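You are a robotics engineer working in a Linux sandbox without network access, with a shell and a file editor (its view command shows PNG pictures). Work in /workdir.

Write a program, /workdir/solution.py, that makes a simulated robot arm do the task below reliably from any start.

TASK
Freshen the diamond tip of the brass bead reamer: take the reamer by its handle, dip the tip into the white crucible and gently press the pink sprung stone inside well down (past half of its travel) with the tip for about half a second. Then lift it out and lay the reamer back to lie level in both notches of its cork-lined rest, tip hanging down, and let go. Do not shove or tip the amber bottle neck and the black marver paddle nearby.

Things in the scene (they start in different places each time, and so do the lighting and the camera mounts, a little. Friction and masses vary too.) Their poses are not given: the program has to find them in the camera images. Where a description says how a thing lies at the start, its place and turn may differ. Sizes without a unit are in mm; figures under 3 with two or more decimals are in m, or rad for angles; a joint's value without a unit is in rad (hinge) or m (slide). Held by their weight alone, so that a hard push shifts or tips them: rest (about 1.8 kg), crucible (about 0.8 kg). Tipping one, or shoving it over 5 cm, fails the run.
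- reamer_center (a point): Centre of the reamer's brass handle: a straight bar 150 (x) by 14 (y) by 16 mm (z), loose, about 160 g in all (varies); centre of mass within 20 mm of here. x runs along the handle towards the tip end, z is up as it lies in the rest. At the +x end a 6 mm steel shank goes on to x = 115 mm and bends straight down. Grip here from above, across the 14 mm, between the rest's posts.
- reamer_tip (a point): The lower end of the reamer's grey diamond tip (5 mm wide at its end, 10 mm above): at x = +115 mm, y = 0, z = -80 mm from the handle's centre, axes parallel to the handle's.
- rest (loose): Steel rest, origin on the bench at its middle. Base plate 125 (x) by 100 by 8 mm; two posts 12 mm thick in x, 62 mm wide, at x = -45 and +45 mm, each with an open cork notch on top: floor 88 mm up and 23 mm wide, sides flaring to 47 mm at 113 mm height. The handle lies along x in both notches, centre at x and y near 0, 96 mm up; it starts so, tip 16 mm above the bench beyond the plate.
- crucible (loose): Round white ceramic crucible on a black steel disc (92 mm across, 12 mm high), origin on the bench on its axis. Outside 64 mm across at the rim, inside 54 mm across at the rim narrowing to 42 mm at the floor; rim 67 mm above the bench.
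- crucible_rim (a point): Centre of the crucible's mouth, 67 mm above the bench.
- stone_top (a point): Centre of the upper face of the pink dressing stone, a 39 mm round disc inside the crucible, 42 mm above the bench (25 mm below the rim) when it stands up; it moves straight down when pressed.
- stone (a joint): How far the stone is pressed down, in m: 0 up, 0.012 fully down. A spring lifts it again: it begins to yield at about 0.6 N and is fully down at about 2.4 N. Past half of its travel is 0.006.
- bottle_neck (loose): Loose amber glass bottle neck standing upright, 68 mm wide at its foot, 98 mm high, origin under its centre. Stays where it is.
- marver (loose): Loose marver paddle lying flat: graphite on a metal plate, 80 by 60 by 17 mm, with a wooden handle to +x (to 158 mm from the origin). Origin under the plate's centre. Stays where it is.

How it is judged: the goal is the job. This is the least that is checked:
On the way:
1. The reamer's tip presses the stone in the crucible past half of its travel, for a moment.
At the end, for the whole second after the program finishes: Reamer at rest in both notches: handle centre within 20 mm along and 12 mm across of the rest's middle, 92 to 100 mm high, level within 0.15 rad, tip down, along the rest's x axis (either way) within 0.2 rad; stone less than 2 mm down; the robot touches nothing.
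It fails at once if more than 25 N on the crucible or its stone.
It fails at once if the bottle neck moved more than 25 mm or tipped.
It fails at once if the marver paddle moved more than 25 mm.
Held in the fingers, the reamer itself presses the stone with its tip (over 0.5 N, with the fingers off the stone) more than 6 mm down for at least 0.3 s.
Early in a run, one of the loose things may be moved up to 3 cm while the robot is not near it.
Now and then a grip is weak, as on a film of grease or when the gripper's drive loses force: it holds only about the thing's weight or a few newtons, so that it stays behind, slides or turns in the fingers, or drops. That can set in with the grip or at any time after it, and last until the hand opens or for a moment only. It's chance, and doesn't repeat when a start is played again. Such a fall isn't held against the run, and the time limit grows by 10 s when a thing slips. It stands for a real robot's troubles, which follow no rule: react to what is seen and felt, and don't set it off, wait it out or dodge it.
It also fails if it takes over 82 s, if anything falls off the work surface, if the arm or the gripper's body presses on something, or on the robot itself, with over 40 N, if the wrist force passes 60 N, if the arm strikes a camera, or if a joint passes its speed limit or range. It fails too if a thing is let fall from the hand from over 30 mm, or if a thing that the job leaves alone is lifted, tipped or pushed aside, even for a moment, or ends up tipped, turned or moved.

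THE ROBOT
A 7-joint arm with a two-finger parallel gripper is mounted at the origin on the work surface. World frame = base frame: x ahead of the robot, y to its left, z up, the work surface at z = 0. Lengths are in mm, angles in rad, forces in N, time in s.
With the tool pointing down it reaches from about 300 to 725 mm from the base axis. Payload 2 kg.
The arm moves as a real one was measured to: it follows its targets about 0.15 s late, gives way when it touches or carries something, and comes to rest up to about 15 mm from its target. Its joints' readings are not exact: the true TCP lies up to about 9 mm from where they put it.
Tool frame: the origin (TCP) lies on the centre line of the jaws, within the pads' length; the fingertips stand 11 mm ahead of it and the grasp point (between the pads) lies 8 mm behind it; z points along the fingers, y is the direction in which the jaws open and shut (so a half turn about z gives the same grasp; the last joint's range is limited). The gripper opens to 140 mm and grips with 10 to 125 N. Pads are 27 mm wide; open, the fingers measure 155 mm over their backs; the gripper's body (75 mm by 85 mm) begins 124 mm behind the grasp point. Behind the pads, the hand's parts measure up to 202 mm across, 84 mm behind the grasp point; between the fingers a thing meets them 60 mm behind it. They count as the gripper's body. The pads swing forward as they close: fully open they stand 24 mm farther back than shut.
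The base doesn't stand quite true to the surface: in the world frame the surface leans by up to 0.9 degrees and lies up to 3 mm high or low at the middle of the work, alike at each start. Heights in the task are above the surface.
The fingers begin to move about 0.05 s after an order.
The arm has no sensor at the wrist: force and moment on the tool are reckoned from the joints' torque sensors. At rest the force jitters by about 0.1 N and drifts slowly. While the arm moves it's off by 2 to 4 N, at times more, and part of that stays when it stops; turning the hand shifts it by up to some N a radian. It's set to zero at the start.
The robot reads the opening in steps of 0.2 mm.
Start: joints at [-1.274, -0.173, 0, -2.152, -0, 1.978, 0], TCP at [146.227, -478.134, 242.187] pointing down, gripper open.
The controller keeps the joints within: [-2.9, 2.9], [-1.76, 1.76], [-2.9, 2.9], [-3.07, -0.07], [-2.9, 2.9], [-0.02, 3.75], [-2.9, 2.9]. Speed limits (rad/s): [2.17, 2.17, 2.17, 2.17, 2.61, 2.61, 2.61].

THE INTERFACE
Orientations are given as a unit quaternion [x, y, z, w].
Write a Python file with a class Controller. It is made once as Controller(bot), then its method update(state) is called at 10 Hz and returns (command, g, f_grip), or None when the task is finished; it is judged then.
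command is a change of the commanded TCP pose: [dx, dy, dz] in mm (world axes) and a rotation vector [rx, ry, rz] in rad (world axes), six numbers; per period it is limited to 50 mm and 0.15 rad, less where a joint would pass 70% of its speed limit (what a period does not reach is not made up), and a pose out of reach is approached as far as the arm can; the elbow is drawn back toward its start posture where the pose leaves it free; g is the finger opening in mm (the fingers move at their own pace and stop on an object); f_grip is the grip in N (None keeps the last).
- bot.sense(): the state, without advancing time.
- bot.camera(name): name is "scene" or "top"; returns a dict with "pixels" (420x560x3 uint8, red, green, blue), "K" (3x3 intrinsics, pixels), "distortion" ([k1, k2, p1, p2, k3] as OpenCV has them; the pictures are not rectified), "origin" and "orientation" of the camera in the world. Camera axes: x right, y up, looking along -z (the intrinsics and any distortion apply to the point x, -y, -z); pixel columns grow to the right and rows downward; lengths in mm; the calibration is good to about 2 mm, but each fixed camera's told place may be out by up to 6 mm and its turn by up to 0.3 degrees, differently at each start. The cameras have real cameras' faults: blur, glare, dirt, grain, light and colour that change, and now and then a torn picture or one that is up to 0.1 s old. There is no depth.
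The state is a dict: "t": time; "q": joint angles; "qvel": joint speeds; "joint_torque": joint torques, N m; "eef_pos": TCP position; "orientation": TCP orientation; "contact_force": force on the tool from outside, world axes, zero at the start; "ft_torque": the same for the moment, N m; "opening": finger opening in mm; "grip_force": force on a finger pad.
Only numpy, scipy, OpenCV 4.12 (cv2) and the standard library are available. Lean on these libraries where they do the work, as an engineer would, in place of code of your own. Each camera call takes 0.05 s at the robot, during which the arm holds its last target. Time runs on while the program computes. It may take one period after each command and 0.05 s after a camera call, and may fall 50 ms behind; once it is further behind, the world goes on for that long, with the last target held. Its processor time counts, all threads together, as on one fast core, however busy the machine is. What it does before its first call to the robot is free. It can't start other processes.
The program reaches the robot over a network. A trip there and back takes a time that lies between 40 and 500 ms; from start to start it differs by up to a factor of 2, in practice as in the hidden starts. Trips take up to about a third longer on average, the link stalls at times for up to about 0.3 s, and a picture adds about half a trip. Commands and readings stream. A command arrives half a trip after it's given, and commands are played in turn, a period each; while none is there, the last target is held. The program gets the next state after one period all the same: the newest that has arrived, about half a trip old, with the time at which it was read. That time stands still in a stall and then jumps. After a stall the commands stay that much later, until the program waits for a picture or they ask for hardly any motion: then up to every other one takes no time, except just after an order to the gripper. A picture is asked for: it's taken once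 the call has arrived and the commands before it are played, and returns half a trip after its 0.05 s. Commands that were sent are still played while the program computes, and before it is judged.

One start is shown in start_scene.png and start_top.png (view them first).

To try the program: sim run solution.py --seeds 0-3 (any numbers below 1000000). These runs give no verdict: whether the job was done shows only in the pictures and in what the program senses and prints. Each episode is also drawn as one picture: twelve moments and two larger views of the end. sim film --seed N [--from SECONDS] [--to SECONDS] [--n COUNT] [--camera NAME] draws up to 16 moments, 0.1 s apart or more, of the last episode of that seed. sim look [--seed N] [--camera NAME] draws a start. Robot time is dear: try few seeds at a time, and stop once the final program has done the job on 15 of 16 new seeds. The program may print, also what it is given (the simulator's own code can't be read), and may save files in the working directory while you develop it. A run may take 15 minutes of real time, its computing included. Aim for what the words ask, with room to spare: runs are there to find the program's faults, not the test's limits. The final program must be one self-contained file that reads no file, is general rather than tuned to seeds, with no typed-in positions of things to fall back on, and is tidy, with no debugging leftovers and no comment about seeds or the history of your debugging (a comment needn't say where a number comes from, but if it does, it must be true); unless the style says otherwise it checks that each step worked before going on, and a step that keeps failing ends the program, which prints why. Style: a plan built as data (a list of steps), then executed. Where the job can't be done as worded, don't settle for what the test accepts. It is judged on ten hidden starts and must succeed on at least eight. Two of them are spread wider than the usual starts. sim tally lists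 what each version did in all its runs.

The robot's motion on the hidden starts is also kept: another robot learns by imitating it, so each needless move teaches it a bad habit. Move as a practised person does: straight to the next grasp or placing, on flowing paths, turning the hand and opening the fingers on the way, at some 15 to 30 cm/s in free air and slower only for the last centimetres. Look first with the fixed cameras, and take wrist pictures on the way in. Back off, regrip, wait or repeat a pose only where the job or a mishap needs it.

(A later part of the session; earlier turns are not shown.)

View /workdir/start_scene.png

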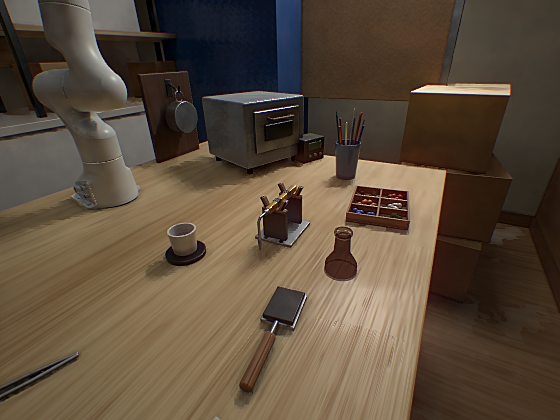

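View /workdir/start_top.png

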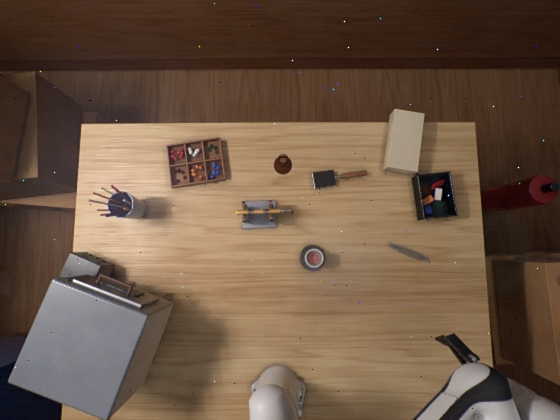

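```bash
cd /workdir; mkdir -p logs; cat vis.py > exp.py; cat >> exp.py <<'E'

import pickle,time
def down(yaw): return Rotation.from_matrix(turn('z',yaw)@turn('x',np.pi))
class Controller:
    def __init__(s,bot):
        s.bot=bot; s.gen=None; s.log=[]; s.shots=[]; s.g=140; s.tag=''
    def update(s,st):
        s.st=st
        if s.gen is None:
            s.ref=st['eef_pos'].copy(); s.cmd=s.ref.copy(); s.rot=s.crot=Rotation.from_quat(st['orientation']); s.bias=np.zeros(3); s.gen=s.run()
        try: next(s.gen)
        except StopIteration:
            pickle.dump((s.log,s.shots),open('logs/exp%d.pkl'%time.time_ns(),'wb')); return None
        d=s.ref+s.bias-s.cmd; s.cmd=s.cmd+d; r=(s.rot*s.crot.inv()).as_rotvec(); s.crot=s.rot
        s.log.append(dict(st,ref=s.ref.copy(),bias=s.bias.copy(),rot=s.rot.as_quat(),tag=s.tag))
        return np.r_[d,r],s.g,60
    def look(s,n):
        sh=s.bot.camera(n); s.shots.append((s.tag,n,sh,s.bot.sense())); return View(sh)
    def go(s,p,T,rot=None,lin=False):
        p0=s.ref.copy(); r0=s.rot; dr=((rot if rot is not None else r0)*r0.inv()).as_rotvec(); n=int(T*10)
        for i in range(1,n+1):
            u=i/n; u=u if lin else u*u*(3-2*u); s.ref=p0+(p-p0)*u; s.rot=Rotation.from_rotvec(dr*u)*r0; yield
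    def wait(s,n,k=0):
        for i in range(n):
            s.bias=s.bias+k*(s.ref-s.st['eef_pos']); yield
    def run(s):
        T=s.look('top'); S=s.look('scene'); yaws=np.arange(20)*np.pi/20
        a=max([fit_upright(T,REST_FROM_ABOVE,p,yaws[i]-np.pi,15,.12) for p,i in candidates(T,REST_FROM_ABOVE,[turn('z',a) for a in yaws],2)],key=lambda f:f[0])
        c=fit_upright(T,CRUCIBLE,candidates(T,CRUCIBLE,[np.eye(3)],1)[0][0],0,9); print(a,c)
        s.tag='hover'; s.g=60
        yield from s.go(a.place+150*UP,3,down(a.yaw)); yield from s.wait(8); s.tag='int'; yield from s.wait(10,.2)
        s.look('scene'); s.look('top'); s.tag='down'
        yield from s.go(a.place+88*UP,1); yield from s.wait(4); yield from s.wait(6,.2); s.look('scene')
        s.tag='close'; s.g=0; yield from s.wait(12); s.look('scene')
        s.tag='lift'; yield from s.go(a.place+170*UP,1); yield from s.wait(4);  s.look('scene')
        p=c.place-turn('z',a.yaw)@[115,0,0]
        s.tag='carry'; yield from s.go(p+165*UP,1.5); yield from s.wait(4); yield from s.wait(6,.2); s.look('scene'); s.look('top')
        s.tag='dip'; yield from s.go(p+128*UP,.8); s.tag='press'
        yield from s.go(p+96*UP,2.5,lin=True); yield from s.wait(6); s.look('scene')
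        s.tag='out'; yield from s.go(p+170*UP,1); yield from s.go(a.place+170*UP,1.5)
        s.tag='lay'; yield from s.go(a.place+105*UP,1); yield from s.go(a.place+83*UP,1.2,lin=True); yield from s.wait(5)
        s.tag='open'; s.g=60; yield from s.wait(8); yield from s.go(a.place+170*UP,1); s.look('scene')
E
sim run exp.py --seeds 10-11; cat > show.py <<'E'
import sys,pickle,glob,numpy as np
from scipy.spatial.transform import Rotation as R
f=sorted(glob.glob('logs/'+sys.argv[1]+'*'))[int(sys.argv[2])]
log=pickle.load(open(f,'rb'))[0]
a,b=(float(x) for x in sys.argv[3:5]) if len(sys.argv)>3 else (0,999)
F=lambda v,p='%5.1f':' '.join(p%x for x in v)
for l in log:
  if a<=l['t']<=b: print('%5.2f %-6s'%(l['t'],l['tag'][:8]),F(l['ref'],'%4.0f'),'|e',F(l['eef_pos']-l['ref']),'|b',F(l['bias'][:3],'%4.1f'),'|r',F((R.from_quat(l['orientation'])*R.from_quat(l['rot']).inv()).as_rotvec()*1e3,'%3.0f'),'|F',F(l['contact_force'],'%4.1f'),'|M',F(l['ft_torque'],'%5.2f'),'|%.1f %.0f'%(l['opening'],l['grip_force']))
E
python3 show.py exp 0
```

```text
seed 10: ran (27.57 s, 0.31 s of it while the program computed)
  peaks (forces smoothed over 0.04 s; joint_speed as a share of its limit): {'wrist_N': 8.02, 'joint_speed': 0.43}
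  printed:
    Fit(score=0.9334065914154053, place=array([533.8, 182.8,   0. ]), yaw=np.float64(-1.857955592153876)) Fit(score=0.6381698846817017, place=array([ 493. , -208.8,    0. ]), yaw=np.float64(0.0))
seed 11: ran (27.22 s, 0.31 s of it while the program computed)
  peaks (forces smoothed over 0.04 s; joint_speed as a share of its limit): {'wrist_N': 4.44, 'joint_speed': 0.41}
  printed:
    Fit(score=0.8266324400901794, place=array([570. ,  53.2,   0. ]), yaw=np.float64(-1.9519555921538758)) Fit(score=0.6375381946563721, place=array([ 553.8, -275. ,    0. ]), yaw=np.float64(0.0))
seed 10 drawn, picture: /workdir/pics/film_16_10.png
seed 11 drawn, picture: /workdir/pics/film_16_11.png
2 run
 0.00 hover   148 -476  240 |e  -1.4  -1.7   0.3 |b  0.0  0.0  0.0 |r   0  -0   2 |F  0.0  0.0  0.0 |M  0.00 -0.01 -0.00 |139.9 0
 0.78 hover   152 -471  239 |e  -5.4  -6.8   1.2 |b  0.0  0.0  0.0 |r   0  -0   9 |F  0.1 -0.1  0.1 |M  0.01  0.00  0.00 |139.9 0
 0.89 hover   158 -463  238 |e -11.9 -14.9   2.5 |b  0.0  0.0  0.0 |r   0  -0  19 |F -0.0 -0.2 -0.1 |M -0.01  0.01  0.00 |134.0 0
 0.97 hover   167 -452  236 |e -20.6 -25.8   4.4 |b  0.0  0.0  0.0 |r   0  -0  33 |F -0.1 -0.2 -0.2 |M -0.01  0.00  0.00 |115.5 0
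 1.09 hover   178 -439  234 |e -30.5 -39.0   6.6 |b  0.0  0.0  0.0 |r   0   0  52 |F -1.2 -0.5  0.3 |M -0.05  0.08 -0.03 |84.4 0
 1.17 hover   190 -423  231 |e -40.3 -53.0   8.3 |b  0.0  0.0  0.0 |r   2   2  75 |F -1.8 -0.7  0.7 |M -0.12  0.07 -0.04 |65.5 0
 1.28 hover   205 -405  228 |e -45.8 -63.1   7.9 |b  0.0  0.0  0.0 |r   9   6  94 |F -0.4 -0.2  0.5 |M -0.15  0.03  0.02 |60.0 0
 1.39 hover   221 -385  224 |e -49.9 -70.2   8.3 |b  0.0  0.0  0.0 |r  15  11 109 |F -0.7 -0.9  0.3 |M -0.09 -0.12 -0.06 |60.0 0
 1.48 hover   238 -363  221 |e -56.3 -78.3  10.3 |b  0.0  0.0  0.0 |r  19  13 124 |F -1.2 -2.2  0.8 |M -0.09 -0.05 -0.10 |60.0 0
 1.59 hover   256 -340  217 |e -60.7 -82.4  12.3 |b  0.0  0.0  0.0 |r  24  15 134 |F -1.8 -2.4  1.8 |M -0.15 -0.07 -0.11 |60.0 0
 1.68 hover   275 -316  213 |e -66.5 -87.8  14.1 |b  0.0  0.0  0.0 |r  28  17 145 |F -1.9 -2.0  1.8 |M -0.15 -0.08 -0.11 |60.0 0
 1.79 hover   295 -291  208 |e -68.9 -88.2  15.1 |b  0.0  0.0  0.0 |r  33  21 152 |F -1.2 -1.9  1.1 |M -0.10 -0.08 -0.09 |60.0 0
 1.88 hover   316 -265  204 |e -73.4 -92.4  16.2 |b  0.0  0.0  0.0 |r  35  23 161 |F -1.6 -0.5  0.6 |M -0.10 -0.09 -0.08 |60.0 0
 1.97 hover   337 -239  200 |e -78.8 -98.6  17.5 |b  0.0  0.0  0.0 |r  34  25 172 |F -0.8 -2.8  0.3 |M -0.08 -0.07 -0.09 |60.0 0
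 2.09 hover   358 -212  195 |e -77.0 -95.1  17.0 |b  0.0  0.0  0.0 |r  31  27 171 |F -0.3 -1.0  2.5 |M -0.19 -0.12 -0.03 |60.0 0
 2.18 hover   379 -186  191 |e -80.9 -99.0  17.8 |b  0.0  0.0  0.0 |r  28  27 176 |F -0.2 -1.3  1.5 |M -0.15 -0.07 -0.00 |60.0 0
 2.29 hover   400 -160  186 |e -79.9 -97.0  17.7 |b  0.0  0.0  0.0 |r  24  28 176 |F -1.2 -3.5  1.7 |M -0.11 -0.14 -0.12 |60.0 0
 2.38 hover   421 -134  182 |e -81.6 -98.1  18.1 |b  0.0  0.0  0.0 |r  20  28 179 |F -0.6 -2.0  1.8 |M -0.10 -0.15 -0.06 |60.0 0
 2.49 hover   441 -109  178 |e -80.2 -94.1  18.4 |b  0.0  0.0  0.0 |r  12  27 174 |F -0.8 -1.8  2.2 |M -0.10 -0.16 -0.07 |60.0 0
 2.59 hover   460  -85  173 |e -80.8 -92.2  19.1 |b  0.0  0.0  0.0 |r   2  25 171 |F -1.6 -1.8  1.5 |M -0.01 -0.17 -0.12 |60.0 0
 2.68 hover   478  -62  169 |e -82.9 -92.0  18.3 |b  0.0  0.0  0.0 |r  -8  22 169 |F -1.6 -1.3  0.9 |M  0.02 -0.11 -0.10 |60.0 0
 2.79 hover   496  -40  166 |e -80.2 -86.4  17.0 |b  0.0  0.0  0.0 |r -16  17 159 |F -1.7 -0.8  1.6 |M -0.02 -0.10 -0.09 |60.0 0
 2.89 hover   512  -20  162 |e -76.2 -80.4  16.9 |b  0.0  0.0  0.0 |r -14   9 150 |F -0.2 -1.3  2.5 |M -0.07 -0.11 -0.02 |60.0 0
 2.98 hover   526   -2  159 |e -73.0 -75.4  17.0 |b  0.0  0.0  0.0 |r  -9   3 141 |F -1.2 -0.4  2.4 |M -0.03 -0.13 -0.07 |60.0 0
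 3.09 hover   539   14  157 |e -66.6 -67.2  16.0 |b  0.0  0.0  0.0 |r  -7   2 128 |F -2.0 -0.9  0.4 |M  0.06 -0.12 -0.12 |60.0 0
 3.17 hover   549   27  154 |e -63.7 -63.6  15.4 |b  0.0  0.0  0.0 |r  -7   2 121 |F -2.2 -1.6  0.1 |M  0.09 -0.14 -0.13 |60.0 0
 3.28 hover   558   38  153 |e -55.8 -53.9  13.6 |b  0.0  0.0  0.0 |r  -6   2 106 |F -1.6 -1.8  0.2 |M  0.09 -0.13 -0.10 |60.0 0
 3.38 hover   565   46  151 |e -48.2 -44.8  11.9 |b  0.0  0.0  0.0 |r  -4   4  92 |F -1.8  0.2 -0.3 |M  0.10 -0.13 -0.11 |60.0 0
 3.48 hover   569   51  150 |e -39.2 -34.3   9.7 |b  0.0  0.0  0.0 |r  -3   4  77 |F -0.3  0.4  0.8 |M  0.01 -0.12 -0.03 |60.0 0
 3.59 hover   570   53  150 |e -27.9 -21.0   6.8 |b  0.0  0.0  0.0 |r   1   3  60 |F -1.2 -1.5  1.3 |M  0.07 -0.15 -0.08 |60.0 0
 3.68 hover   570   53  150 |e -18.8 -11.0   4.3 |b  0.0  0.0  0.0 |r   4   2  46 |F -1.5 -0.5  1.1 |M  0.04 -0.16 -0.10 |60.0 0
 3.72 hover   570   53  150 |e -15.9  -8.1   3.5 |b  0.0  0.0  0.0 |r   5   1  41 |F -1.8  0.0  0.5 |M  0.05 -0.18 -0.12 |60.0 0
 3.72 hover   570   53  150 |e -15.9  -8.1   3.5 |b  0.0  0.0  0.0 |r   5   1  41 |F -1.8  0.0  0.5 |M  0.05 -0.18 -0.12 |60.0 0
 3.98 hover   570   53  150 |e  -2.8   3.0  -1.2 |b  0.0  0.0  0.0 |r  11   1  21 |F -0.9  0.4  1.6 |M -0.05 -0.16 -0.08 |60.0 0
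 4.08 hover   570   53  150 |e  -2.0   2.8  -1.4 |b  0.0  0.0  0.0 |r  11   0  19 |F -1.8  0.1  1.6 |M -0.08 -0.11 -0.09 |60.0 0
 4.19 hover   570   53  150 |e  -1.5   1.9  -1.2 |b  0.0  0.0  0.0 |r  10  -0  18 |F -1.5  0.2  1.7 |M -0.10 -0.11 -0.08 |60.0 0
 4.28 hover   570   53  150 |e  -1.2   1.2  -1.5 |b  0.0  0.0  0.0 |r   8  -0  17 |F -1.4  0.6  1.6 |M -0.11 -0.11 -0.08 |60.0 0
 4.38 hover   570   53  150 |e  -1.0   0.9  -1.9 |b  0.0  0.0  0.0 |r   6   0  17 |F -1.4  0.3  1.8 |M -0.09 -0.11 -0.07 |60.0 0
 4.49 int     570   53  150 |e  -0.7   0.6  -2.2 |b  0.1 -0.1  0.4 |r   4   0  18 |F -1.2  0.6  1.6 |M -0.09 -0.10 -0.07 |60.0 0
 4.58 int     570   53  150 |e  -0.4   0.2  -2.5 |b  0.2 -0.2  0.9 |r   1   0  18 |F -1.0  0.5  1.8 |M -0.08 -0.11 -0.05 |60.0 0
 4.68 int     570   53  150 |e  -0.0  -0.4  -2.7 |b  0.2 -0.1  1.5 |r  -1   0  17 |F -0.8  0.7  1.8 |M -0.08 -0.10 -0.05 |60.0 0
 4.78 int     570   53  150 |e   0.2  -0.9  -2.9 |b  0.2  0.1  2.0 |r  -3   0  17 |F -0.5  0.9  1.7 |M -0.08 -0.10 -0.03 |60.0 0
 4.89 int     570   53  150 |e   0.5  -1.4  -3.1 |b  0.1  0.4  2.7 |r  -5   0  17 |F -0.4  1.1  1.9 |M -0.08 -0.08 -0.03 |60.0 0
 4.98 int     570   53  150 |e   0.9  -1.8  -3.2 |b -0.1  0.7  3.3 |r  -7   0  17 |F -0.6  1.2  1.6 |M -0.07 -0.08 -0.03 |60.0 0
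 5.08 int     570   53  150 |e   1.5  -2.3  -3.0 |b -0.4  1.2  3.9 |r  -9  -1  16 |F -0.8  1.1  1.6 |M -0.06 -0.09 -0.06 |60.0 0
 5.19 int     570   53  150 |e   2.3  -2.8  -2.7 |b -0.9  1.8  4.4 |r -11  -2  16 |F -0.9  0.9  1.5 |M -0.04 -0.10 -0.06 |60.0 0
 5.28 int     570   53  150 |e   2.8  -2.9  -2.4 |b -1.4  2.3  4.9 |r -12  -3  16 |F -0.8  0.9  1.2 |M -0.03 -0.10 -0.05 |60.0 0
 5.39 int     570   53  150 |e   3.4  -2.5  -2.2 |b -2.1  2.8  5.4 |r -12  -3  15 |F -1.3  0.8  1.1 |M -0.02 -0.10 -0.06 |60.0 0
 5.49 down    570   53  148 |e   3.8  -2.1  -0.1 |b -2.1  2.8  5.4 |r -12  -4  14 |F -1.3  0.2  0.9 |M  0.00 -0.11 -0.07 |60.0 0
 6.25 down    570   53  144 |e   4.5   0.3   7.7 |b -2.1  2.8  5.4 |r -13  -9  11 |F -0.3 -0.8  1.1 |M  0.00 -0.07 -0.01 |60.0 0
 6.35 down    570   53  137 |e   4.5   0.3  14.6 |b -2.1  2.8  5.4 |r -13  -9  11 |F -0.5 -0.8  1.1 |M  0.01 -0.07 -0.02 |60.0 0
 6.44 down    570   53  128 |e   4.5   0.3  23.0 |b -2.1  2.8  5.4 |r -13  -9  10 |F -0.4 -0.7  1.2 |M  0.00 -0.08 -0.01 |60.0 0
 6.54 down    570   53  119 |e   4.3   0.0  31.9 |b -2.1  2.8  5.4 |r -14  -8  10 |F -0.2 -0.5  1.8 |M -0.02 -0.10 -0.02 |60.0 0
 6.64 down    570   53  110 |e   2.2  -0.4  38.9 |b -2.1  2.8  5.4 |r -15  -4  10 |F -0.3  0.6  2.8 |M -0.07 -0.11 -0.02 |60.0 0
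 6.74 down    570   53  101 |e  -2.3  -0.8  41.6 |b -2.1  2.8  5.4 |r -17   8  10 |F -0.4  0.5  1.5 |M  0.01 -0.10 -0.01 |60.0 0
 6.85 down    570   53   94 |e  -7.0  -1.0  39.6 |b -2.1  2.8  5.4 |r -17  22  11 |F -1.0  1.1  0.6 |M  0.01 -0.08 -0.05 |60.0 0
 6.94 down    570   53   90 |e  -8.0  -0.6  35.4 |b -2.1  2.8  5.4 |r -15  27  11 |F -0.1  1.5  0.9 |M -0.02 -0.12 -0.01 |60.0 0
 7.05 down    570   53   88 |e  -8.0  -0.0  26.3 |b -2.1  2.8  5.4 |r -12  29  11 |F -1.2  2.0  1.9 |M -0.09 -0.17 -0.07 |60.0 0
 7.15 down    570   53   88 |e  -7.8   0.4  17.4 |b -2.1  2.8  5.4 |r -10  30  11 |F -1.3  1.0  1.9 |M -0.09 -0.17 -0.08 |60.0 0
 7.23 down    570   53   88 |e  -7.6   0.7  11.6 |b -2.1  2.8  5.4 |r  -9  30  11 |F -2.3  0.8  1.4 |M -0.08 -0.20 -0.13 |60.0 0
 7.34 down    570   53   88 |e  -7.2   0.8   6.8 |b -2.1  2.8  5.4 |r  -9  30  11 |F -1.4  1.0  1.8 |M -0.10 -0.17 -0.08 |60.0 0
 7.44 down    570   53   88 |e  -6.7   0.7   5.3 |b -2.1  2.8  5.4 |r  -9  29  11 |F -1.5  0.5  2.2 |M -0.10 -0.17 -0.09 |60.0 0
 7.55 down    570   53   88 |e  -6.3   0.5   5.2 |b -0.8  2.7  4.3 |r -11  28  11 |F -1.8  0.5  2.7 |M -0.10 -0.16 -0.08 |60.0 0
 7.64 down    570   53   88 |e  -6.2   0.3   5.1 |b  0.4  2.7  3.3 |r -12  27  11 |F -1.6  0.4  2.4 |M -0.08 -0.18 -0.09 |60.0 0
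 7.75 down    570   53   88 |e  -6.1  -0.0   5.0 |b  1.6  2.7  2.3 |r -13  27  11 |F -1.5  0.4  2.3 |M -0.07 -0.17 -0.08 |60.0 0
 7.83 down    570   53   88 |e  -6.0  -0.3   4.9 |b  2.8  2.8  1.3 |r -15  27  11 |F -1.3  0.5  1.9 |M -0.05 -0.15 -0.07 |60.0 0
 7.94 down    570   53   88 |e  -5.6  -0.8   4.9 |b  3.9  2.9  0.4 |r -16  26  11 |F -1.6  0.7  1.8 |M -0.05 -0.17 -0.08 |60.0 0
 8.04 down    570   53   88 |e  -5.1  -1.2   4.6 |b  5.0  3.2 -0.6 |r -17  24  10 |F -1.7  0.7  1.9 |M -0.05 -0.16 -0.09 |60.0 0
 8.14 close   570   53   88 |e  -4.5  -1.5   3.8 |b  5.0  3.2 -0.6 |r -18  23  10 |F -1.2  0.3  1.8 |M -0.04 -0.16 -0.07 |60.0 0
 8.48 close   570   53   88 |e  -2.9  -1.3  -0.4 |b  5.0  3.2 -0.6 |r -19  21  10 |F -1.4 -0.5  1.8 |M -0.02 -0.16 -0.07 |60.0 0
 8.57 close   570   53   88 |e  -2.8  -1.3  -0.5 |b  5.0  3.2 -0.6 |r -19  21  10 |F -1.4 -0.7  1.7 |M -0.01 -0.15 -0.07 |56.0 0
 8.68 close   570   53   88 |e  -1.9  -1.4  -0.1 |b  5.0  3.2 -0.6 |r -18  19  10 |F -1.0 -0.5  1.3 |M  0.01 -0.44 -0.12 |31.4 0
 8.78 close   570   53   88 |e   2.5  -2.5   1.3 |b  5.0  3.2 -0.6 |r -18   8   7 |F -3.0 -1.3 -0.2 |M -0.06 -0.05 -0.19 |11.7 60
 8.88 close   570   53   88 |e   2.3  -2.5   0.5 |b  5.0  3.2 -0.6 |r -18   9   6 |F -2.0 -1.5  1.8 |M -0.13 -0.32 -0.12 |11.7 60
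 8.99 close   570   53   88 |e   2.3  -2.4   0.5 |b  5.0  3.2 -0.6 |r -19   9   6 |F -2.3 -1.8  2.7 |M -0.20 -0.30 -0.14 |11.7 61
 9.09 close   570   53   88 |e   2.3  -2.4   0.5 |b  5.0  3.2 -0.6 |r -19   9   6 |F -2.8 -1.8  3.4 |M -0.20 -0.11 -0.12 |11.7 61
 9.18 close   570   53   88 |e   2.4  -2.4   0.5 |b  5.0  3.2 -0.6 |r -19   9   6 |F -3.1 -2.0  3.7 |M -0.20 -0.00 -0.10 |11.7 61
 9.29 close   570   53   88 |e   2.4  -2.4   0.5 |b  5.0  3.2 -0.6 |r -20   9   5 |F -3.2 -1.9  4.0 |M -0.20  0.05 -0.08 |11.7 61
 9.38 close   570   53   88 |e   2.4  -2.4   0.5 |b  5.0  3.2 -0.6 |r -20   9   4 |F -3.3 -1.8  4.4 |M -0.19  0.09 -0.09 |11.7 61
 9.48 close   570   53   88 |e   2.4  -2.4   0.5 |b  5.0  3.2 -0.6 |r -20   9   4 |F -3.7 -2.0  4.4 |M -0.20  0.12 -0.09 |11.7 61
 9.58 lift    570   53   90 |e   2.5  -2.4  -1.8 |b  5.0  3.2 -0.6 |r -20   9   3 |F -3.6 -2.0  4.5 |M -0.21  0.16 -0.08 |11.7 61
 9.91 lift    570   53   97 |e   2.6  -2.3  -8.0 |b  5.0  3.2 -0.6 |r -20   9   2 |F -4.0 -1.8  5.0 |M -0.23  0.20 -0.07 |11.7 61
10.01 lift    570   53  106 |e   2.6  -2.3 -17.2 |b  5.0  3.2 -0.6 |r -20   9   2 |F -4.0 -1.6  4.9 |M -0.22  0.20 -0.08 |11.7 61
10.10 lift    570   53  117 |e   2.7  -2.2 -28.3 |b  5.0  3.2 -0.6 |r -20   9   1 |F -3.2 -1.1  2.5 |M -0.13 -0.07 -0.12 |11.7 61
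10.22 lift    570   53  129 |e   3.5  -1.2 -39.7 |b  5.0  3.2 -0.6 |r -18   7   0 |F -2.5 -1.1 -0.5 |M  0.01 -0.07 -0.11 |11.7 60
10.32 lift    570   53  141 |e   6.9   0.0 -48.5 |b  5.0  3.2 -0.6 |r -17   0   0 |F -1.8 -0.4 -1.9 |M  0.07 -0.10 -0.09 |11.7 60
10.42 lift    570   53  152 |e  10.9   0.5 -51.4 |b  5.0  3.2 -0.6 |r -16  -8  -1 |F -1.3  1.1 -3.1 |M  0.13 -0.18 -0.08 |11.7 60
10.51 lift    570   53  161 |e  12.4   0.2 -49.6 |b  5.0  3.2 -0.6 |r -16 -11  -3 |F -0.7  1.3 -2.6 |M  0.09 -0.14 -0.06 |11.7 60
10.61 lift    570   53  168 |e  12.5  -0.1 -42.1 |b  5.0  3.2 -0.6 |r -17 -13  -5 |F -0.6  0.3 -2.5 |M  0.12 -0.10 -0.04 |11.7 60
10.72 lift    570   53  170 |e  11.8  -0.2 -29.9 |b  5.0  3.2 -0.6 |r -18 -14  -7 |F -0.2 -0.9 -2.2 |M  0.15 -0.08 -0.01 |11.7 60
10.81 lift    570   53  170 |e  11.2  -0.3 -19.5 |b  5.0  3.2 -0.6 |r -19 -14  -8 |F -0.4 -1.1 -2.6 |M  0.18 -0.08 -0.01 |11.7 60
10.91 lift    570   53  170 |e  10.6  -0.4 -11.0 |b  5.0  3.2 -0.6 |r -19 -14  -9 |F -0.7 -0.9 -2.0 |M  0.15 -0.08 -0.04 |11.7 60
11.01 lift    570   53  170 |e  10.2  -0.5  -6.0 |b  5.0  3.2 -0.6 |r -20 -13 -10 |F -0.6 -1.4 -1.2 |M  0.12 -0.08 -0.02 |11.7 60
11.10 lift    570   53  170 |e   9.9  -0.5  -4.8 |b  5.0  3.2 -0.6 |r -20 -12 -10 |F -0.3 -1.5 -1.3 |M  0.13 -0.11 -0.01 |11.7 60
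11.19 carry   570   50  170 |e   9.1   2.2  -4.8 |b  5.0  3.2 -0.6 |r -20 -11 -10 |F -0.4 -1.4 -1.7 |M  0.11 -0.08 -0.02 |11.7 60
11.54 carry   571   42  170 |e   8.0  10.1  -4.7 |b  5.0  3.2 -0.6 |r -20 -10 -11 |F -0.3 -1.6 -1.6 |M  0.12 -0.08  0.00 |11.7 60
11.64 carry   573   30  169 |e   6.5  22.4  -4.5 |b  5.0  3.2 -0.6 |r -20 -10 -11 |F -0.2 -1.6 -1.6 |M  0.14 -0.08  0.00 |11.7 60
11.73 carry   575   14  169 |e   4.7  37.5  -4.1 |b  5.0  3.2 -0.6 |r -21 -10 -11 |F -0.5 -1.1 -1.4 |M  0.17 -0.08 -0.01 |11.7 60
11.83 carry   577   -4  169 |e   2.8  52.1  -3.7 |b  5.0  3.2 -0.6 |r -22 -10 -11 |F -0.3  0.2 -0.3 |M  0.17 -0.07 -0.01 |11.7 60
11.94 carry   579  -25  168 |e   1.0  62.4  -3.3 |b  5.0  3.2 -0.6 |r -24 -10 -11 |F -0.0  1.2 -0.6 |M  0.17 -0.06  0.01 |11.7 60
12.03 carry   582  -46  168 |e  -0.9  72.4  -2.8 |b  5.0  3.2 -0.6 |r -25  -9 -12 |F -0.0  1.8  0.4 |M  0.10 -0.07 -0.00 |11.7 60
12.13 carry   585  -69  167 |e  -3.0  75.1  -2.3 |b  5.0  3.2 -0.6 |r -27  -8 -13 |F -0.1  1.7 -0.0 |M  0.06 -0.07 -0.01 |11.7 60
12.23 carry   587  -90  167 |e  -4.9  76.3  -1.4 |b  5.0  3.2 -0.6 |r -27  -9 -14 |F -1.1  0.6  0.4 |M  0.03 -0.08 -0.05 |11.7 60
12.34 carry   590 -111  166 |e  -5.7  73.4  -0.5 |b  5.0  3.2 -0.6 |r -28 -10 -15 |F -0.4 -0.5 -0.7 |M -0.04 -0.05  0.00 |11.7 60
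12.43 carry   592 -129  166 |e  -6.1  73.5  -0.4 |b  5.0  3.2 -0.6 |r -27 -10 -16 |F -1.0  1.4 -0.4 |M  0.02 -0.07 -0.05 |11.7 60
12.53 carry   594 -145  166 |e  -5.8  71.3  -0.7 |b  5.0  3.2 -0.6 |r -28 -11 -15 |F -1.6  1.9 -1.5 |M  0.14 -0.09 -0.08 |11.7 60
12.62 carry   595 -157  165 |e  -4.5  62.5  -1.0 |b  5.0  3.2 -0.6 |r -29 -13 -15 |F -1.4  1.4 -1.3 |M  0.08 -0.09 -0.08 |11.7 60
12.73 carry   596 -165  165 |e  -2.8  47.5  -1.5 |b  5.0  3.2 -0.6 |r -30 -14 -16 |F -0.8  0.6 -1.9 |M  0.04 -0.08 -0.06 |11.7 60
12.83 carry   597 -168  165 |e  -1.1  31.7  -2.0 |b  5.0  3.2 -0.6 |r -30 -13 -16 |F -1.4  0.4 -0.9 |M -0.04 -0.09 -0.08 |11.7 60
12.93 carry   597 -168  165 |e   0.8  16.8  -2.5 |b  5.0  3.2 -0.6 |r -30 -13 -15 |F -1.8  2.1 -1.9 |M -0.02 -0.09 -0.11 |11.7 60
< truncated lines 122-125 >
... 3.9  3.7  0.2 |r -28  -8 -12 |F -1.7  2.5 -1.3 |M  0.02 -0.12 -0.12 |11.7 60
13.43 carry   597 -168  165 |e   5.3  -2.4  -3.6 |b  2.9  4.2  0.9 |r -28  -7 -11 |F -1.7  2.4 -1.3 |M  0.04 -0.10 -0.10 |11.7 60
13.53 carry   597 -168  165 |e   5.3  -2.1  -3.5 |b  1.8  4.6  1.6 |r -28  -7 -11 |F -1.8  2.2 -1.3 |M  0.03 -0.10 -0.10 |11.7 60
13.63 carry   597 -168  165 |e   5.3  -1.7  -3.6 |b  0.7  5.0  2.3 |r -27  -7 -11 |F -1.9  1.6 -1.3 |M  0.04 -0.12 -0.11 |11.7 60
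13.73 carry   597 -168  165 |e   5.2  -1.2  -3.6 |b -0.3  5.2  3.0 |r -27  -6 -10 |F -1.5  1.4 -1.6 |M  0.07 -0.11 -0.09 |11.7 60
13.82 carry   597 -168  165 |e   5.1  -0.8  -3.7 |b -1.3  5.4  3.8 |r -26  -6  -9 |F -1.9  1.5 -1.7 |M  0.08 -0.12 -0.11 |11.7 60
13.93 dip     597 -168  163 |e   4.9  -0.5  -2.2 |b -1.3  5.4  3.8 |r -25  -5  -9 |F -1.6  1.4 -1.9 |M  0.08 -0.11 -0.09 |11.7 60
14.49 dip     597 -168  159 |e   3.6   0.2   3.9 |b -1.3  5.4  3.8 |r -23  -3  -9 |F -1.4  1.4 -1.7 |M  0.06 -0.10 -0.08 |11.7 60
14.58 dip     597 -168  153 |e   3.6   0.2   9.8 |b -1.3  5.4  3.8 |r -23  -3  -9 |F -1.4  1.4 -1.7 |M  0.06 -0.10 -0.08 |11.7 60
14.68 dip     597 -168  146 |e   3.5   0.3  16.6 |b -1.3  5.4  3.8 |r -23  -3  -9 |F -1.3  1.4 -1.4 |M  0.04 -0.11 -0.08 |11.7 60
14.78 dip     597 -168  140 |e   3.3   0.5  23.2 |b -1.3  5.4  3.8 |r -22  -3  -9 |F -1.0  1.4 -1.0 |M  0.04 -0.14 -0.07 |11.7 60
14.89 dip     597 -168  134 |e   1.3   1.1  26.7 |b -1.3  5.4  3.8 |r -20   2  -9 |F -1.1  1.7  0.6 |M -0.05 -0.14 -0.07 |11.7 60
14.98 dip     597 -168  130 |e  -2.0   2.1  25.9 |b -1.3  5.4  3.8 |r -17  11  -9 |F -1.2  1.4  0.6 |M -0.05 -0.12 -0.07 |11.7 60
15.07 dip     597 -168  128 |e  -5.5   3.1  21.0 |b -1.3  5.4  3.8 |r -14  23  -9 |F -1.0  1.0  0.8 |M -0.08 -0.11 -0.04 |11.7 60
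15.11 press   597 -168  127 |e  -6.6   3.3  19.8 |b -1.3  5.4  3.8 |r -13  27  -9 |F -1.2  0.7  0.4 |M -0.05 -0.10 -0.05 |11.7 60
15.29 press   597 -168  125 |e  -7.4   3.6   9.2 |b -1.3  5.4  3.8 |r -11  33  -9 |F -0.8  0.9  0.9 |M -0.13 -0.18 -0.05 |11.7 60
15.39 press   597 -168  124 |e  -7.0   3.4   7.2 |b -1.3  5.4  3.8 |r -11  33  -9 |F -1.3  1.1  0.7 |M -0.12 -0.19 -0.07 |11.7 60
15.48 press   597 -168  123 |e  -6.6   3.3   8.2 |b -1.3  5.4  3.8 |r -11  32  -9 |F -1.5  0.9  1.5 |M -0.13 -0.19 -0.09 |11.7 60
15.59 press   597 -168  122 |e  -6.4   3.4   9.5 |b -1.3  5.4  3.8 |r -11  31  -9 |F -1.4  0.9  1.2 |M -0.12 -0.19 -0.08 |11.7 60
15.69 press   597 -168  120 |e  -6.5   3.5  10.2 |b -1.3  5.4  3.8 |r -11  31  -9 |F -1.1  0.9  1.1 |M -0.11 -0.18 -0.07 |11.7 60
15.79 press   597 -168  119 |e  -6.8   3.7  10.3 |b -1.3  5.4  3.8 |r -10  31  -8 |F -0.8  0.3  1.7 |M -0.13 -0.17 -0.05 |11.7 60
15.89 press   597 -168  118 |e  -6.9   3.8  10.2 |b -1.3  5.4  3.8 |r -10  31  -8 |F -0.8  0.1  1.8 |M -0.14 -0.16 -0.05 |11.7 60
15.99 press   597 -168  116 |e  -6.9   3.9  10.1 |b -1.3  5.4  3.8 |r -10  31  -8 |F -0.9  0.3  1.4 |M -0.12 -0.17 -0.05 |11.7 60
16.07 press   597 -168  115 |e  -6.9   3.9  10.2 |b -1.3  5.4  3.8 |r -10  31  -8 |F -1.0  0.5  1.3 |M -0.11 -0.17 -0.05 |11.7 60
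16.18 press   597 -168  114 |e  -6.8   4.0  10.2 |b -1.3  5.4  3.8 |r  -9  31  -8 |F -0.6  0.2  1.1 |M -0.11 -0.17 -0.03 |11.7 60
16.28 press   597 -168  113 |e  -6.8   4.1  10.1 |b -1.3  5.4  3.8 |r  -9  31  -8 |F -0.5  0.4  0.9 |M -0.11 -0.17 -0.02 |11.7 60
16.38 press   597 -168  111 |e  -6.8   4.1  10.1 |b -1.3  5.4  3.8 |r  -9  30  -8 |F -0.2  0.4  0.9 |M -0.10 -0.16 -0.01 |11.7 60
16.49 press   597 -168  110 |e  -6.7   4.2  10.0 |b -1.3  5.4  3.8 |r  -8  30  -8 |F -0.4  0.2  0.6 |M -0.08 -0.17 -0.02 |11.7 60
16.58 press   597 -168  109 |e  -6.7   4.2  10.1 |b -1.3  5.4  3.8 |r  -8  30  -8 |F -0.6  0.3  0.4 |M -0.07 -0.17 -0.04 |11.7 60
16.69 press   597 -168  108 |e  -6.7   4.3  10.1 |b -1.3  5.4  3.8 |r  -8  30  -8 |F -0.8  0.2  1.3 |M -0.13 -0.10 -0.05 |11.7 60
16.77 press   597 -168  106 |e  -6.7   4.3  10.6 |b -1.3  5.4  3.8 |r  -8  30  -8 |F -0.9  0.2  1.3 |M -0.15 -0.09 -0.05 |11.7 60
16.88 press   597 -168  105 |e  -6.7   4.3  11.0 |b -1.3  5.4  3.8 |r  -7  30  -8 |F -1.1  0.7  1.3 |M -0.16 -0.09 -0.07 |11.7 60
16.98 press   597 -168  104 |e  -6.7   4.4  11.3 |b -1.3  5.4  3.8 |r  -7  30  -8 |F -1.1  0.4  1.3 |M -0.18 -0.08 -0.06 |11.7 60
17.08 press   597 -168  102 |e  -6.7   4.4  11.4 |b -1.3  5.4  3.8 |r  -7  30  -8 |F -1.3  0.4  1.6 |M -0.21 -0.07 -0.08 |11.7 60
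17.18 press   597 -168  101 |e  -6.6   4.4  11.5 |b -1.3  5.4  3.8 |r  -7  29  -8 |F -1.2 -0.6  1.6 |M -0.19 -0.05 -0.07 |11.7 60
17.29 press   597 -168  100 |e  -6.6   4.4  11.5 |b -1.3  5.4  3.8 |r  -7  29  -8 |F -1.6 -0.5  1.6 |M -0.20 -0.04 -0.09 |11.7 60
17.37 press   597 -168   99 |e  -6.6   4.4  12.0 |b -1.3  5.4  3.8 |r  -7  29  -8 |F -1.9 -0.3  1.4 |M -0.19 -0.04 -0.09 |11.7 60
17.48 press   597 -168   97 |e  -6.6   4.4  12.0 |b -1.3  5.4  3.8 |r  -6  29  -8 |F -1.4 -0.4  1.2 |M -0.20 -0.01 -0.08 |11.7 60
17.59 press   597 -168   96 |e  -6.6   4.5  12.1 |b -1.3  5.4  3.8 |r  -6  29  -8 |F -0.6 -0.4  1.3 |M -0.22  0.01 -0.04 |11.7 60
17.68 press   597 -168   96 |e  -6.5   4.5  11.1 |b -1.3  5.4  3.8 |r  -6  29  -8 |F -0.2 -0.5  1.3 |M -0.21  0.04 -0.01 |11.7 60
17.79 press   597 -168   96 |e  -6.5   4.5   9.8 |b -1.3  5.4  3.8 |r  -6  29  -8 |F -0.2 -0.1  1.5 |M -0.24  0.05 -0.01 |11.7 60
17.88 press   597 -168   96 |e  -6.4   4.6   8.9 |b -1.3  5.4  3.8 |r  -6  28  -8 |F -0.4  0.1  3.0 |M -0.19  0.15 -0.06 |11.7 61
17.98 press   597 -168   96 |e  -6.4   4.8   8.7 |b -1.3  5.4  3.8 |r  -6  28  -8 |F -0.6 -0.0  3.5 |M -0.28  0.23 -0.07 |11.7 61
18.08 press   597 -168   96 |e  -6.4   4.8   8.6 |b -1.3  5.4  3.8 |r  -6  28  -8 |F -0.5 -0.1  3.8 |M -0.34  0.28 -0.06 |11.7 61
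18.19 press   597 -168   96 |e  -6.3   4.9   8.6 |b -1.3  5.4  3.8 |r  -6  28  -8 |F -0.5 -0.0  3.8 |M -0.31  0.29 -0.07 |11.7 61
18.28 out     597 -168   98 |e  -6.3   4.9   6.5 |b -1.3  5.4  3.8 |r  -5  28  -8 |F -0.5 -0.1  3.9 |M -0.33  0.28 -0.08 |11.7 61
18.54 out     597 -168  104 |e  -6.3   4.9   0.9 |b -1.3  5.4  3.8 |r  -5  28  -8 |F -0.5 -0.2  4.3 |M -0.36  0.31 -0.07 |11.7 61
18.74 out     597 -168  112 |e  -6.3   4.9  -7.4 |b -1.3  5.4  3.8 |r  -5  28  -8 |F -0.6 -0.1  3.9 |M -0.37  0.31 -0.07 |11.7 61
18.85 out     597 -168  122 |e  -6.3   4.9 -17.5 |b -1.3  5.4  3.8 |r  -5  28  -8 |F -0.5 -0.2  3.9 |M -0.37  0.31 -0.07 |11.7 61
18.94 out     597 -168  133 |e  -6.3   4.9 -28.5 |b -1.3  5.4  3.8 |r  -5  28  -8 |F -0.6 -0.1  4.1 |M -0.37  0.33 -0.07 |11.7 61
19.03 out     597 -168  144 |e  -6.2   4.8 -39.2 |b -1.3  5.4  3.8 |r  -5  27  -8 |F -1.2 -0.5  2.9 |M -0.48  0.43 -0.09 |11.7 61
19.14 out     597 -168  154 |e  -5.1   4.1 -46.9 |b -1.3  5.4  3.8 |r  -6  23  -9 |F -1.3 -0.1 -1.2 |M -0.07  0.29 -0.09 |11.7 60
19.25 out     597 -168  162 |e  -1.0   3.2 -48.0 |b -1.3  5.4  3.8 |r  -9  11  -9 |F  0.2  0.3 -2.7 |M  0.01  0.09  0.01 |11.7 60
19.35 out     597 -168  168 |e   3.7   2.5 -43.5 |b -1.3  5.4  3.8 |r -12  -4  -8 |F -0.6  0.8 -3.1 |M  0.09 -0.18 -0.05 |11.7 60
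19.43 out     597 -168  170 |e   5.0   2.6 -36.2 |b -1.3  5.4  3.8 |r -13  -9  -8 |F  0.0  1.0 -2.7 |M  0.09 -0.11 -0.01 |11.7 60
19.53 out     596 -165  170 |e   5.3  -0.1 -24.6 |b -1.3  5.4  3.8 |r -13 -11  -8 |F -0.4  0.4 -1.5 |M  0.05 -0.08 -0.02 |11.7 60
19.65 out     595 -157  170 |e   5.8  -7.9 -12.5 |b -1.3  5.4  3.8 |r -12 -11  -8 |F -0.4  0.1 -1.6 |M  0.07 -0.07 -0.04 |11.7 60
19.73 out     594 -145  170 |e   6.9 -20.0  -6.0 |b -1.3  5.4  3.8 |r -12 -11  -8 |F -0.9 -0.9 -1.6 |M  0.09 -0.08 -0.04 |11.7 60
19.83 out     592 -129  170 |e   8.4 -35.7  -1.4 |b -1.3  5.4  3.8 |r -12 -11  -8 |F -0.9 -1.5 -1.4 |M  0.10 -0.08 -0.04 |11.7 60
19.95 out     590 -111  170 |e  10.3 -53.1  -0.5 |b -1.3  5.4  3.8 |r -11  -9  -7 |F -0.5 -2.6 -2.2 |M  0.01 -0.07 -0.02 |11.7 60
20.03 out     587  -90  170 |e  12.8 -70.4  -0.8 |b -1.3  5.4  3.8 |r  -9  -7  -2 |F -0.4 -3.3 -1.3 |M -0.05 -0.05 -0.00 |11.7 60
20.15 out     585  -69  170 |e  16.6 -82.0  -1.1 |b -1.3  5.4  3.8 |r  -5  -4  12 |F -0.7 -2.8 -1.6 |M -0.08 -0.10 -0.04 |11.7 60
20.25 out     582  -46  170 |e  20.0 -89.7  -1.6 |b -1.3  5.4  3.8 |r  -1  -2  19 |F -0.1 -1.2 -1.7 |M -0.11 -0.14 -0.02 |11.7 60
20.34 out     579  -25  170 |e  21.5 -93.9  -1.9 |b -1.3  5.4  3.8 |r   3   1  22 |F -1.3 -1.4 -2.7 |M -0.00 -0.16 -0.08 |11.7 60
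20.44 out     577   -4  170 |e  21.2 -92.4  -1.7 |b -1.3  5.4  3.8 |r   6   5  24 |F -1.1 -2.6 -2.2 |M  0.04 -0.15 -0.06 |11.7 60
20.54 out     575   14  170 |e  19.5 -87.8  -1.0 |b -1.3  5.4  3.8 |r   8   9  24 |F -1.7 -1.4 -0.0 |M -0.07 -0.16 -0.10 |11.7 60
20.65 out     573   30  170 |e  16.6 -78.6  -0.2 |b -1.3  5.4  3.8 |r  10  13  25 |F -2.2 -1.8 -0.7 |M -0.01 -0.16 -0.12 |11.7 60
20.74 out     571   42  170 |e  14.0 -70.0   0.1 |b -1.3  5.4  3.8 |r  11  17  25 |F -1.0 -0.6 -0.4 |M -0.05 -0.15 -0.06 |11.7 60
20.85 out     570   50  170 |e  10.4 -54.4   0.3 |b -1.3  5.4  3.8 |r  11  20  24 |F -1.7 -0.9  0.4 |M -0.06 -0.16 -0.10 |11.7 60
20.95 out     570   53  170 |e   7.0 -37.2   0.3 |b -1.3  5.4  3.8 |r  11  23  24 |F -2.7 -0.2 -0.5 |M  0.02 -0.18 -0.15 |11.7 60
21.05 lay     570   53  168 |e   3.9 -19.9   2.2 |b -1.3  5.4  3.8 |r  11  25  23 |F -2.4  0.1  0.4 |M  0.00 -0.18 -0.12 |11.7 60
21.14 lay     570   53  163 |e   1.7  -7.0   7.2 |b -1.3  5.4  3.8 |r  11  26  23 |F -1.7  1.7  0.4 |M -0.03 -0.17 -0.09 |11.7 60
21.24 lay     570   53  156 |e  -0.0   3.1  14.4 |b -1.3  5.4  3.8 |r  11  26  22 |F -0.8  1.5  1.1 |M -0.04 -0.14 -0.03 |11.7 60
21.35 lay     570   53  147 |e  -1.0   8.7  23.2 |b -1.3  5.4  3.8 |r  10  27  20 |F -0.4  0.5  0.1 |M  0.05 -0.15 -0.02 |11.7 60
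21.45 lay     570   53  138 |e  -1.7   9.5  32.3 |b -1.3  5.4  3.8 |r  10  28  19 |F -0.1 -0.3  0.8 |M -0.08 -0.21 -0.01 |11.7 60
21.54 lay     570   53  128 |e  -3.4   8.7  40.1 |b -1.3  5.4  3.8 |r  10  32  19 |F -0.1  0.4  1.2 |M -0.14 -0.17 -0.01 |11.7 60
21.62 lay     570   53  119 |e  -5.2   8.0  45.6 |b -1.3  5.4  3.8 |r   9  34  18 |F -1.6  0.8  0.9 |M -0.12 -0.21 -0.09 |11.7 60
21.75 lay     570   53  112 |e  -7.4   7.2  44.6 |b -1.3  5.4  3.8 |r   9  34  17 |F -1.3  1.3  1.2 |M -0.16 -0.17 -0.07 |11.7 60
21.84 lay     570   53  107 |e  -8.3   7.0  41.0 |b -1.3  5.4  3.8 |r   9  34  17 |F -2.1  0.8  1.0 |M -0.14 -0.19 -0.10 |11.7 60
21.94 lay     570   53  105 |e  -8.6   7.1  32.4 |b -1.3  5.4  3.8 |r   9  34  17 |F -2.0  1.2  0.4 |M -0.12 -0.20 -0.10 |11.7 60
22.05 lay     570   53  103 |e  -8.4   7.2  23.2 |b -1.3  5.4  3.8 |r   9  34  17 |F -1.3  0.8  0.5 |M -0.14 -0.21 -0.06 |11.7 60
22.15 lay     570   53  101 |e  -8.0   7.3  16.4 |b -1.3  5.4  3.8 |r  10  34  17 |F -0.5 -0.1  0.3 |M -0.11 -0.20 -0.02 |11.7 60
22.25 lay     570   53  100 |e  -7.0   7.2  12.7 |b -1.3  5.4  3.8 |r   9  32  17 |F  0.3 -0.1  0.3 |M -0.24 -0.46 -0.00 |11.7 60
22.29 lay     570   53   98 |e  -6.2   7.1  13.6 |b -1.3  5.4  3.8 |r   9  30  17 |F -0.1  0.7  0.2 |M -0.15 -0.45 -0.07 |11.7 60
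22.44 lay     570   53   96 |e  -4.9   6.8  12.8 |b -1.3  5.4  3.8 |r   9  27  16 |F  0.6 -0.0  1.3 |M -0.20 -0.47 -0.05 |11.7 60
22.55 lay     570   53   94 |e  -4.4   6.6  13.4 |b -1.3  5.4  3.8 |r   9  25  16 |F  0.5  0.0  1.3 |M -0.22 -0.54 -0.06 |11.7 60
22.64 lay     570   53   92 |e  -3.9   6.5  14.1 |b -1.3  5.4  3.8 |r   9  23  16 |F  0.9 -0.0  1.7 |M -0.26 -0.59 -0.06 |11.7 60
22.74 lay     570   53   90 |e  -3.3   6.4  14.6 |b -1.3  5.4  3.8 |r   8  22  16 |F  1.1  0.0  2.5 |M -0.34 -0.67 -0.04 |11.7 60
22.85 lay     570   53   88 |e  -2.6   6.2  14.8 |b -1.3  5.4  3.8 |r   8  20  15 |F  1.9 -0.1  2.5 |M -0.34 -0.75 -0.03 |11.7 60
22.94 lay     570   53   87 |e  -2.0   6.1  15.2 |b -1.3  5.4  3.8 |r   8  18  15 |F  1.9 -0.9  2.8 |M -0.37 -0.81 -0.02 |11.7 60
23.05 lay     570   53   85 |e  -1.2   5.9  15.4 |b -1.3  5.4  3.8 |r   8  17  15 |F  1.5 -1.3  3.0 |M -0.40 -0.89 -0.05 |11.7 60
23.12 lay     570   53   83 |e  -0.7   5.8  16.1 |b -1.3  5.4  3.8 |r   7  15  15 |F  2.5 -1.6  3.0 |M -0.41 -0.93 -0.00 |11.7 60
23.24 lay     570   53   83 |e   0.0   5.6  14.4 |b -1.3  5.4  3.8 |r   7  14  15 |F  2.3 -1.8  3.5 |M -0.46 -1.02 -0.02 |11.7 61
23.35 lay     570   53   83 |e   0.7   5.4  12.9 |b -1.3  5.4  3.8 |r   7  12  15 |F  2.3 -1.3  3.5 |M -0.49 -1.10 -0.04 |11.7 61
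23.44 lay     570   53   83 |e   1.3   5.2  11.5 |b -1.3  5.4  3.8 |r   6  10  15 |F  2.6 -1.3  3.4 |M -0.51 -1.17 -0.02 |11.7 61
23.55 lay     570   53   83 |e   2.1   5.0   9.9 |b -1.3  5.4  3.8 |r   6   9  15 |F  2.4 -1.4  3.7 |M -0.55 -1.26 -0.05 |11.7 61
23.64 lay     570   53   83 |e   2.5   4.9   8.9 |b -1.3  5.4  3.8 |r   6   8  14 |F  2.4 -1.1  3.5 |M -0.54 -1.26 -0.04 |11.7 61
23.74 open    570   53   83 |e   2.7   4.9   8.6 |b -1.3  5.4  3.8 |r   5   7  14 |F  2.5 -0.9  3.2 |M -0.53 -1.26 -0.04 |11.7 61
23.85 open    570   53   83 |e   2.7   4.9   8.6 |b -1.3  5.4  3.8 |r   5   7  15 |F  2.4 -0.9  3.4 |M -0.51 -1.23 -0.05 |11.7 61
23.94 open    570   53   83 |e   2.7   4.9   8.6 |b -1.3  5.4  3.8 |r   5   7  15 |F  2.2 -0.8  3.5 |M -0.48 -1.22 -0.05 |11.7 61
24.04 open    570   53   83 |e   2.6   4.9   8.5 |b -1.3  5.4  3.8 |r   4   8  15 |F -2.0 -0.3  2.0 |M -0.08  0.29 -0.07 |17.6 0
24.14 open    570   53   83 |e  -1.2   5.8   5.6 |b -1.3  5.4  3.8 |r   4  14  17 |F  0.5  0.1  0.8 |M -0.06 -0.14  0.02 |42.2 0
24.24 open    570   53   83 |e  -3.5   6.5   3.8 |b -1.3  5.4  3.8 |r   3  18  19 |F  0.3  0.8  0.7 |M -0.03 -0.05  0.03 |59.8 0
24.35 open    570   53   83 |e  -3.6   6.4   3.7 |b -1.3  5.4  3.8 |r   3  19  19 |F  0.1  0.6  1.0 |M -0.06 -0.09  0.02 |60.0 0
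24.45 open    570   53   83 |e  -3.6   5.9   3.7 |b -1.3  5.4  3.8 |r   2  19  18 |F -0.1  0.8  1.3 |M -0.08 -0.13 -0.01 |60.0 0
24.54 open    570   53   85 |e  -3.5   5.7   1.2 |b -1.3  5.4  3.8 |r   2  19  18 |F -0.1  0.9  1.2 |M -0.07 -0.13 -0.01 |60.0 0
24.63 open    570   53   92 |e  -3.5   5.7  -5.4 |b -1.3  5.4  3.8 |r   2  19  18 |F -0.2  0.8  1.3 |M -0.05 -0.13 -0.02 |60.0 0
24.75 open    570   53  102 |e  -3.6   5.7 -15.1 |b -1.3  5.4  3.8 |r   2  19  18 |F -0.5  0.6  1.1 |M -0.05 -0.11 -0.03 |60.0 0
24.84 open    570   53  114 |e  -3.6   5.7 -27.0 |b -1.3  5.4  3.8 |r   1  19  18 |F -0.4  0.6  1.0 |M -0.04 -0.12 -0.03 |60.0 0
24.95 open    570   53  126 |e  -3.6   5.6 -39.9 |b -1.3  5.4  3.8 |r   1  19  18 |F -0.3  0.5  0.8 |M -0.03 -0.13 -0.02 |60.0 0
25.05 open    570   53  139 |e  -2.8   5.6 -51.7 |b -1.3  5.4  3.8 |r   1  17  18 |F -0.7  0.3 -0.9 |M  0.01 -0.08 -0.01 |60.0 0
25.15 open    570   53  151 |e   1.0   5.9 -57.9 |b -1.3  5.4  3.8 |r   2   6  18 |F -1.5 -0.7 -2.0 |M  0.10 -0.10 -0.08 |60.0 0
25.23 open    570   53  161 |e   4.4   6.2 -60.1 |b -1.3  5.4  3.8 |r   2  -5  18 |F -0.9 -1.3 -1.9 |M  0.13 -0.16 -0.06 |60.0 0
25.35 open    570   53  168 |e   6.2   6.1 -49.8 |b -1.3  5.4  3.8 |r   1 -11  18 |F -1.5 -2.2 -1.3 |M  0.13 -0.11 -0.07 |60.0 0
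25.44 open    570   53  170 |e   6.1   5.9 -38.7 |b -1.3  5.4  3.8 |r   0 -13  18 |F -0.9 -1.7 -0.7 |M  0.10 -0.09 -0.03 |60.0 0
```

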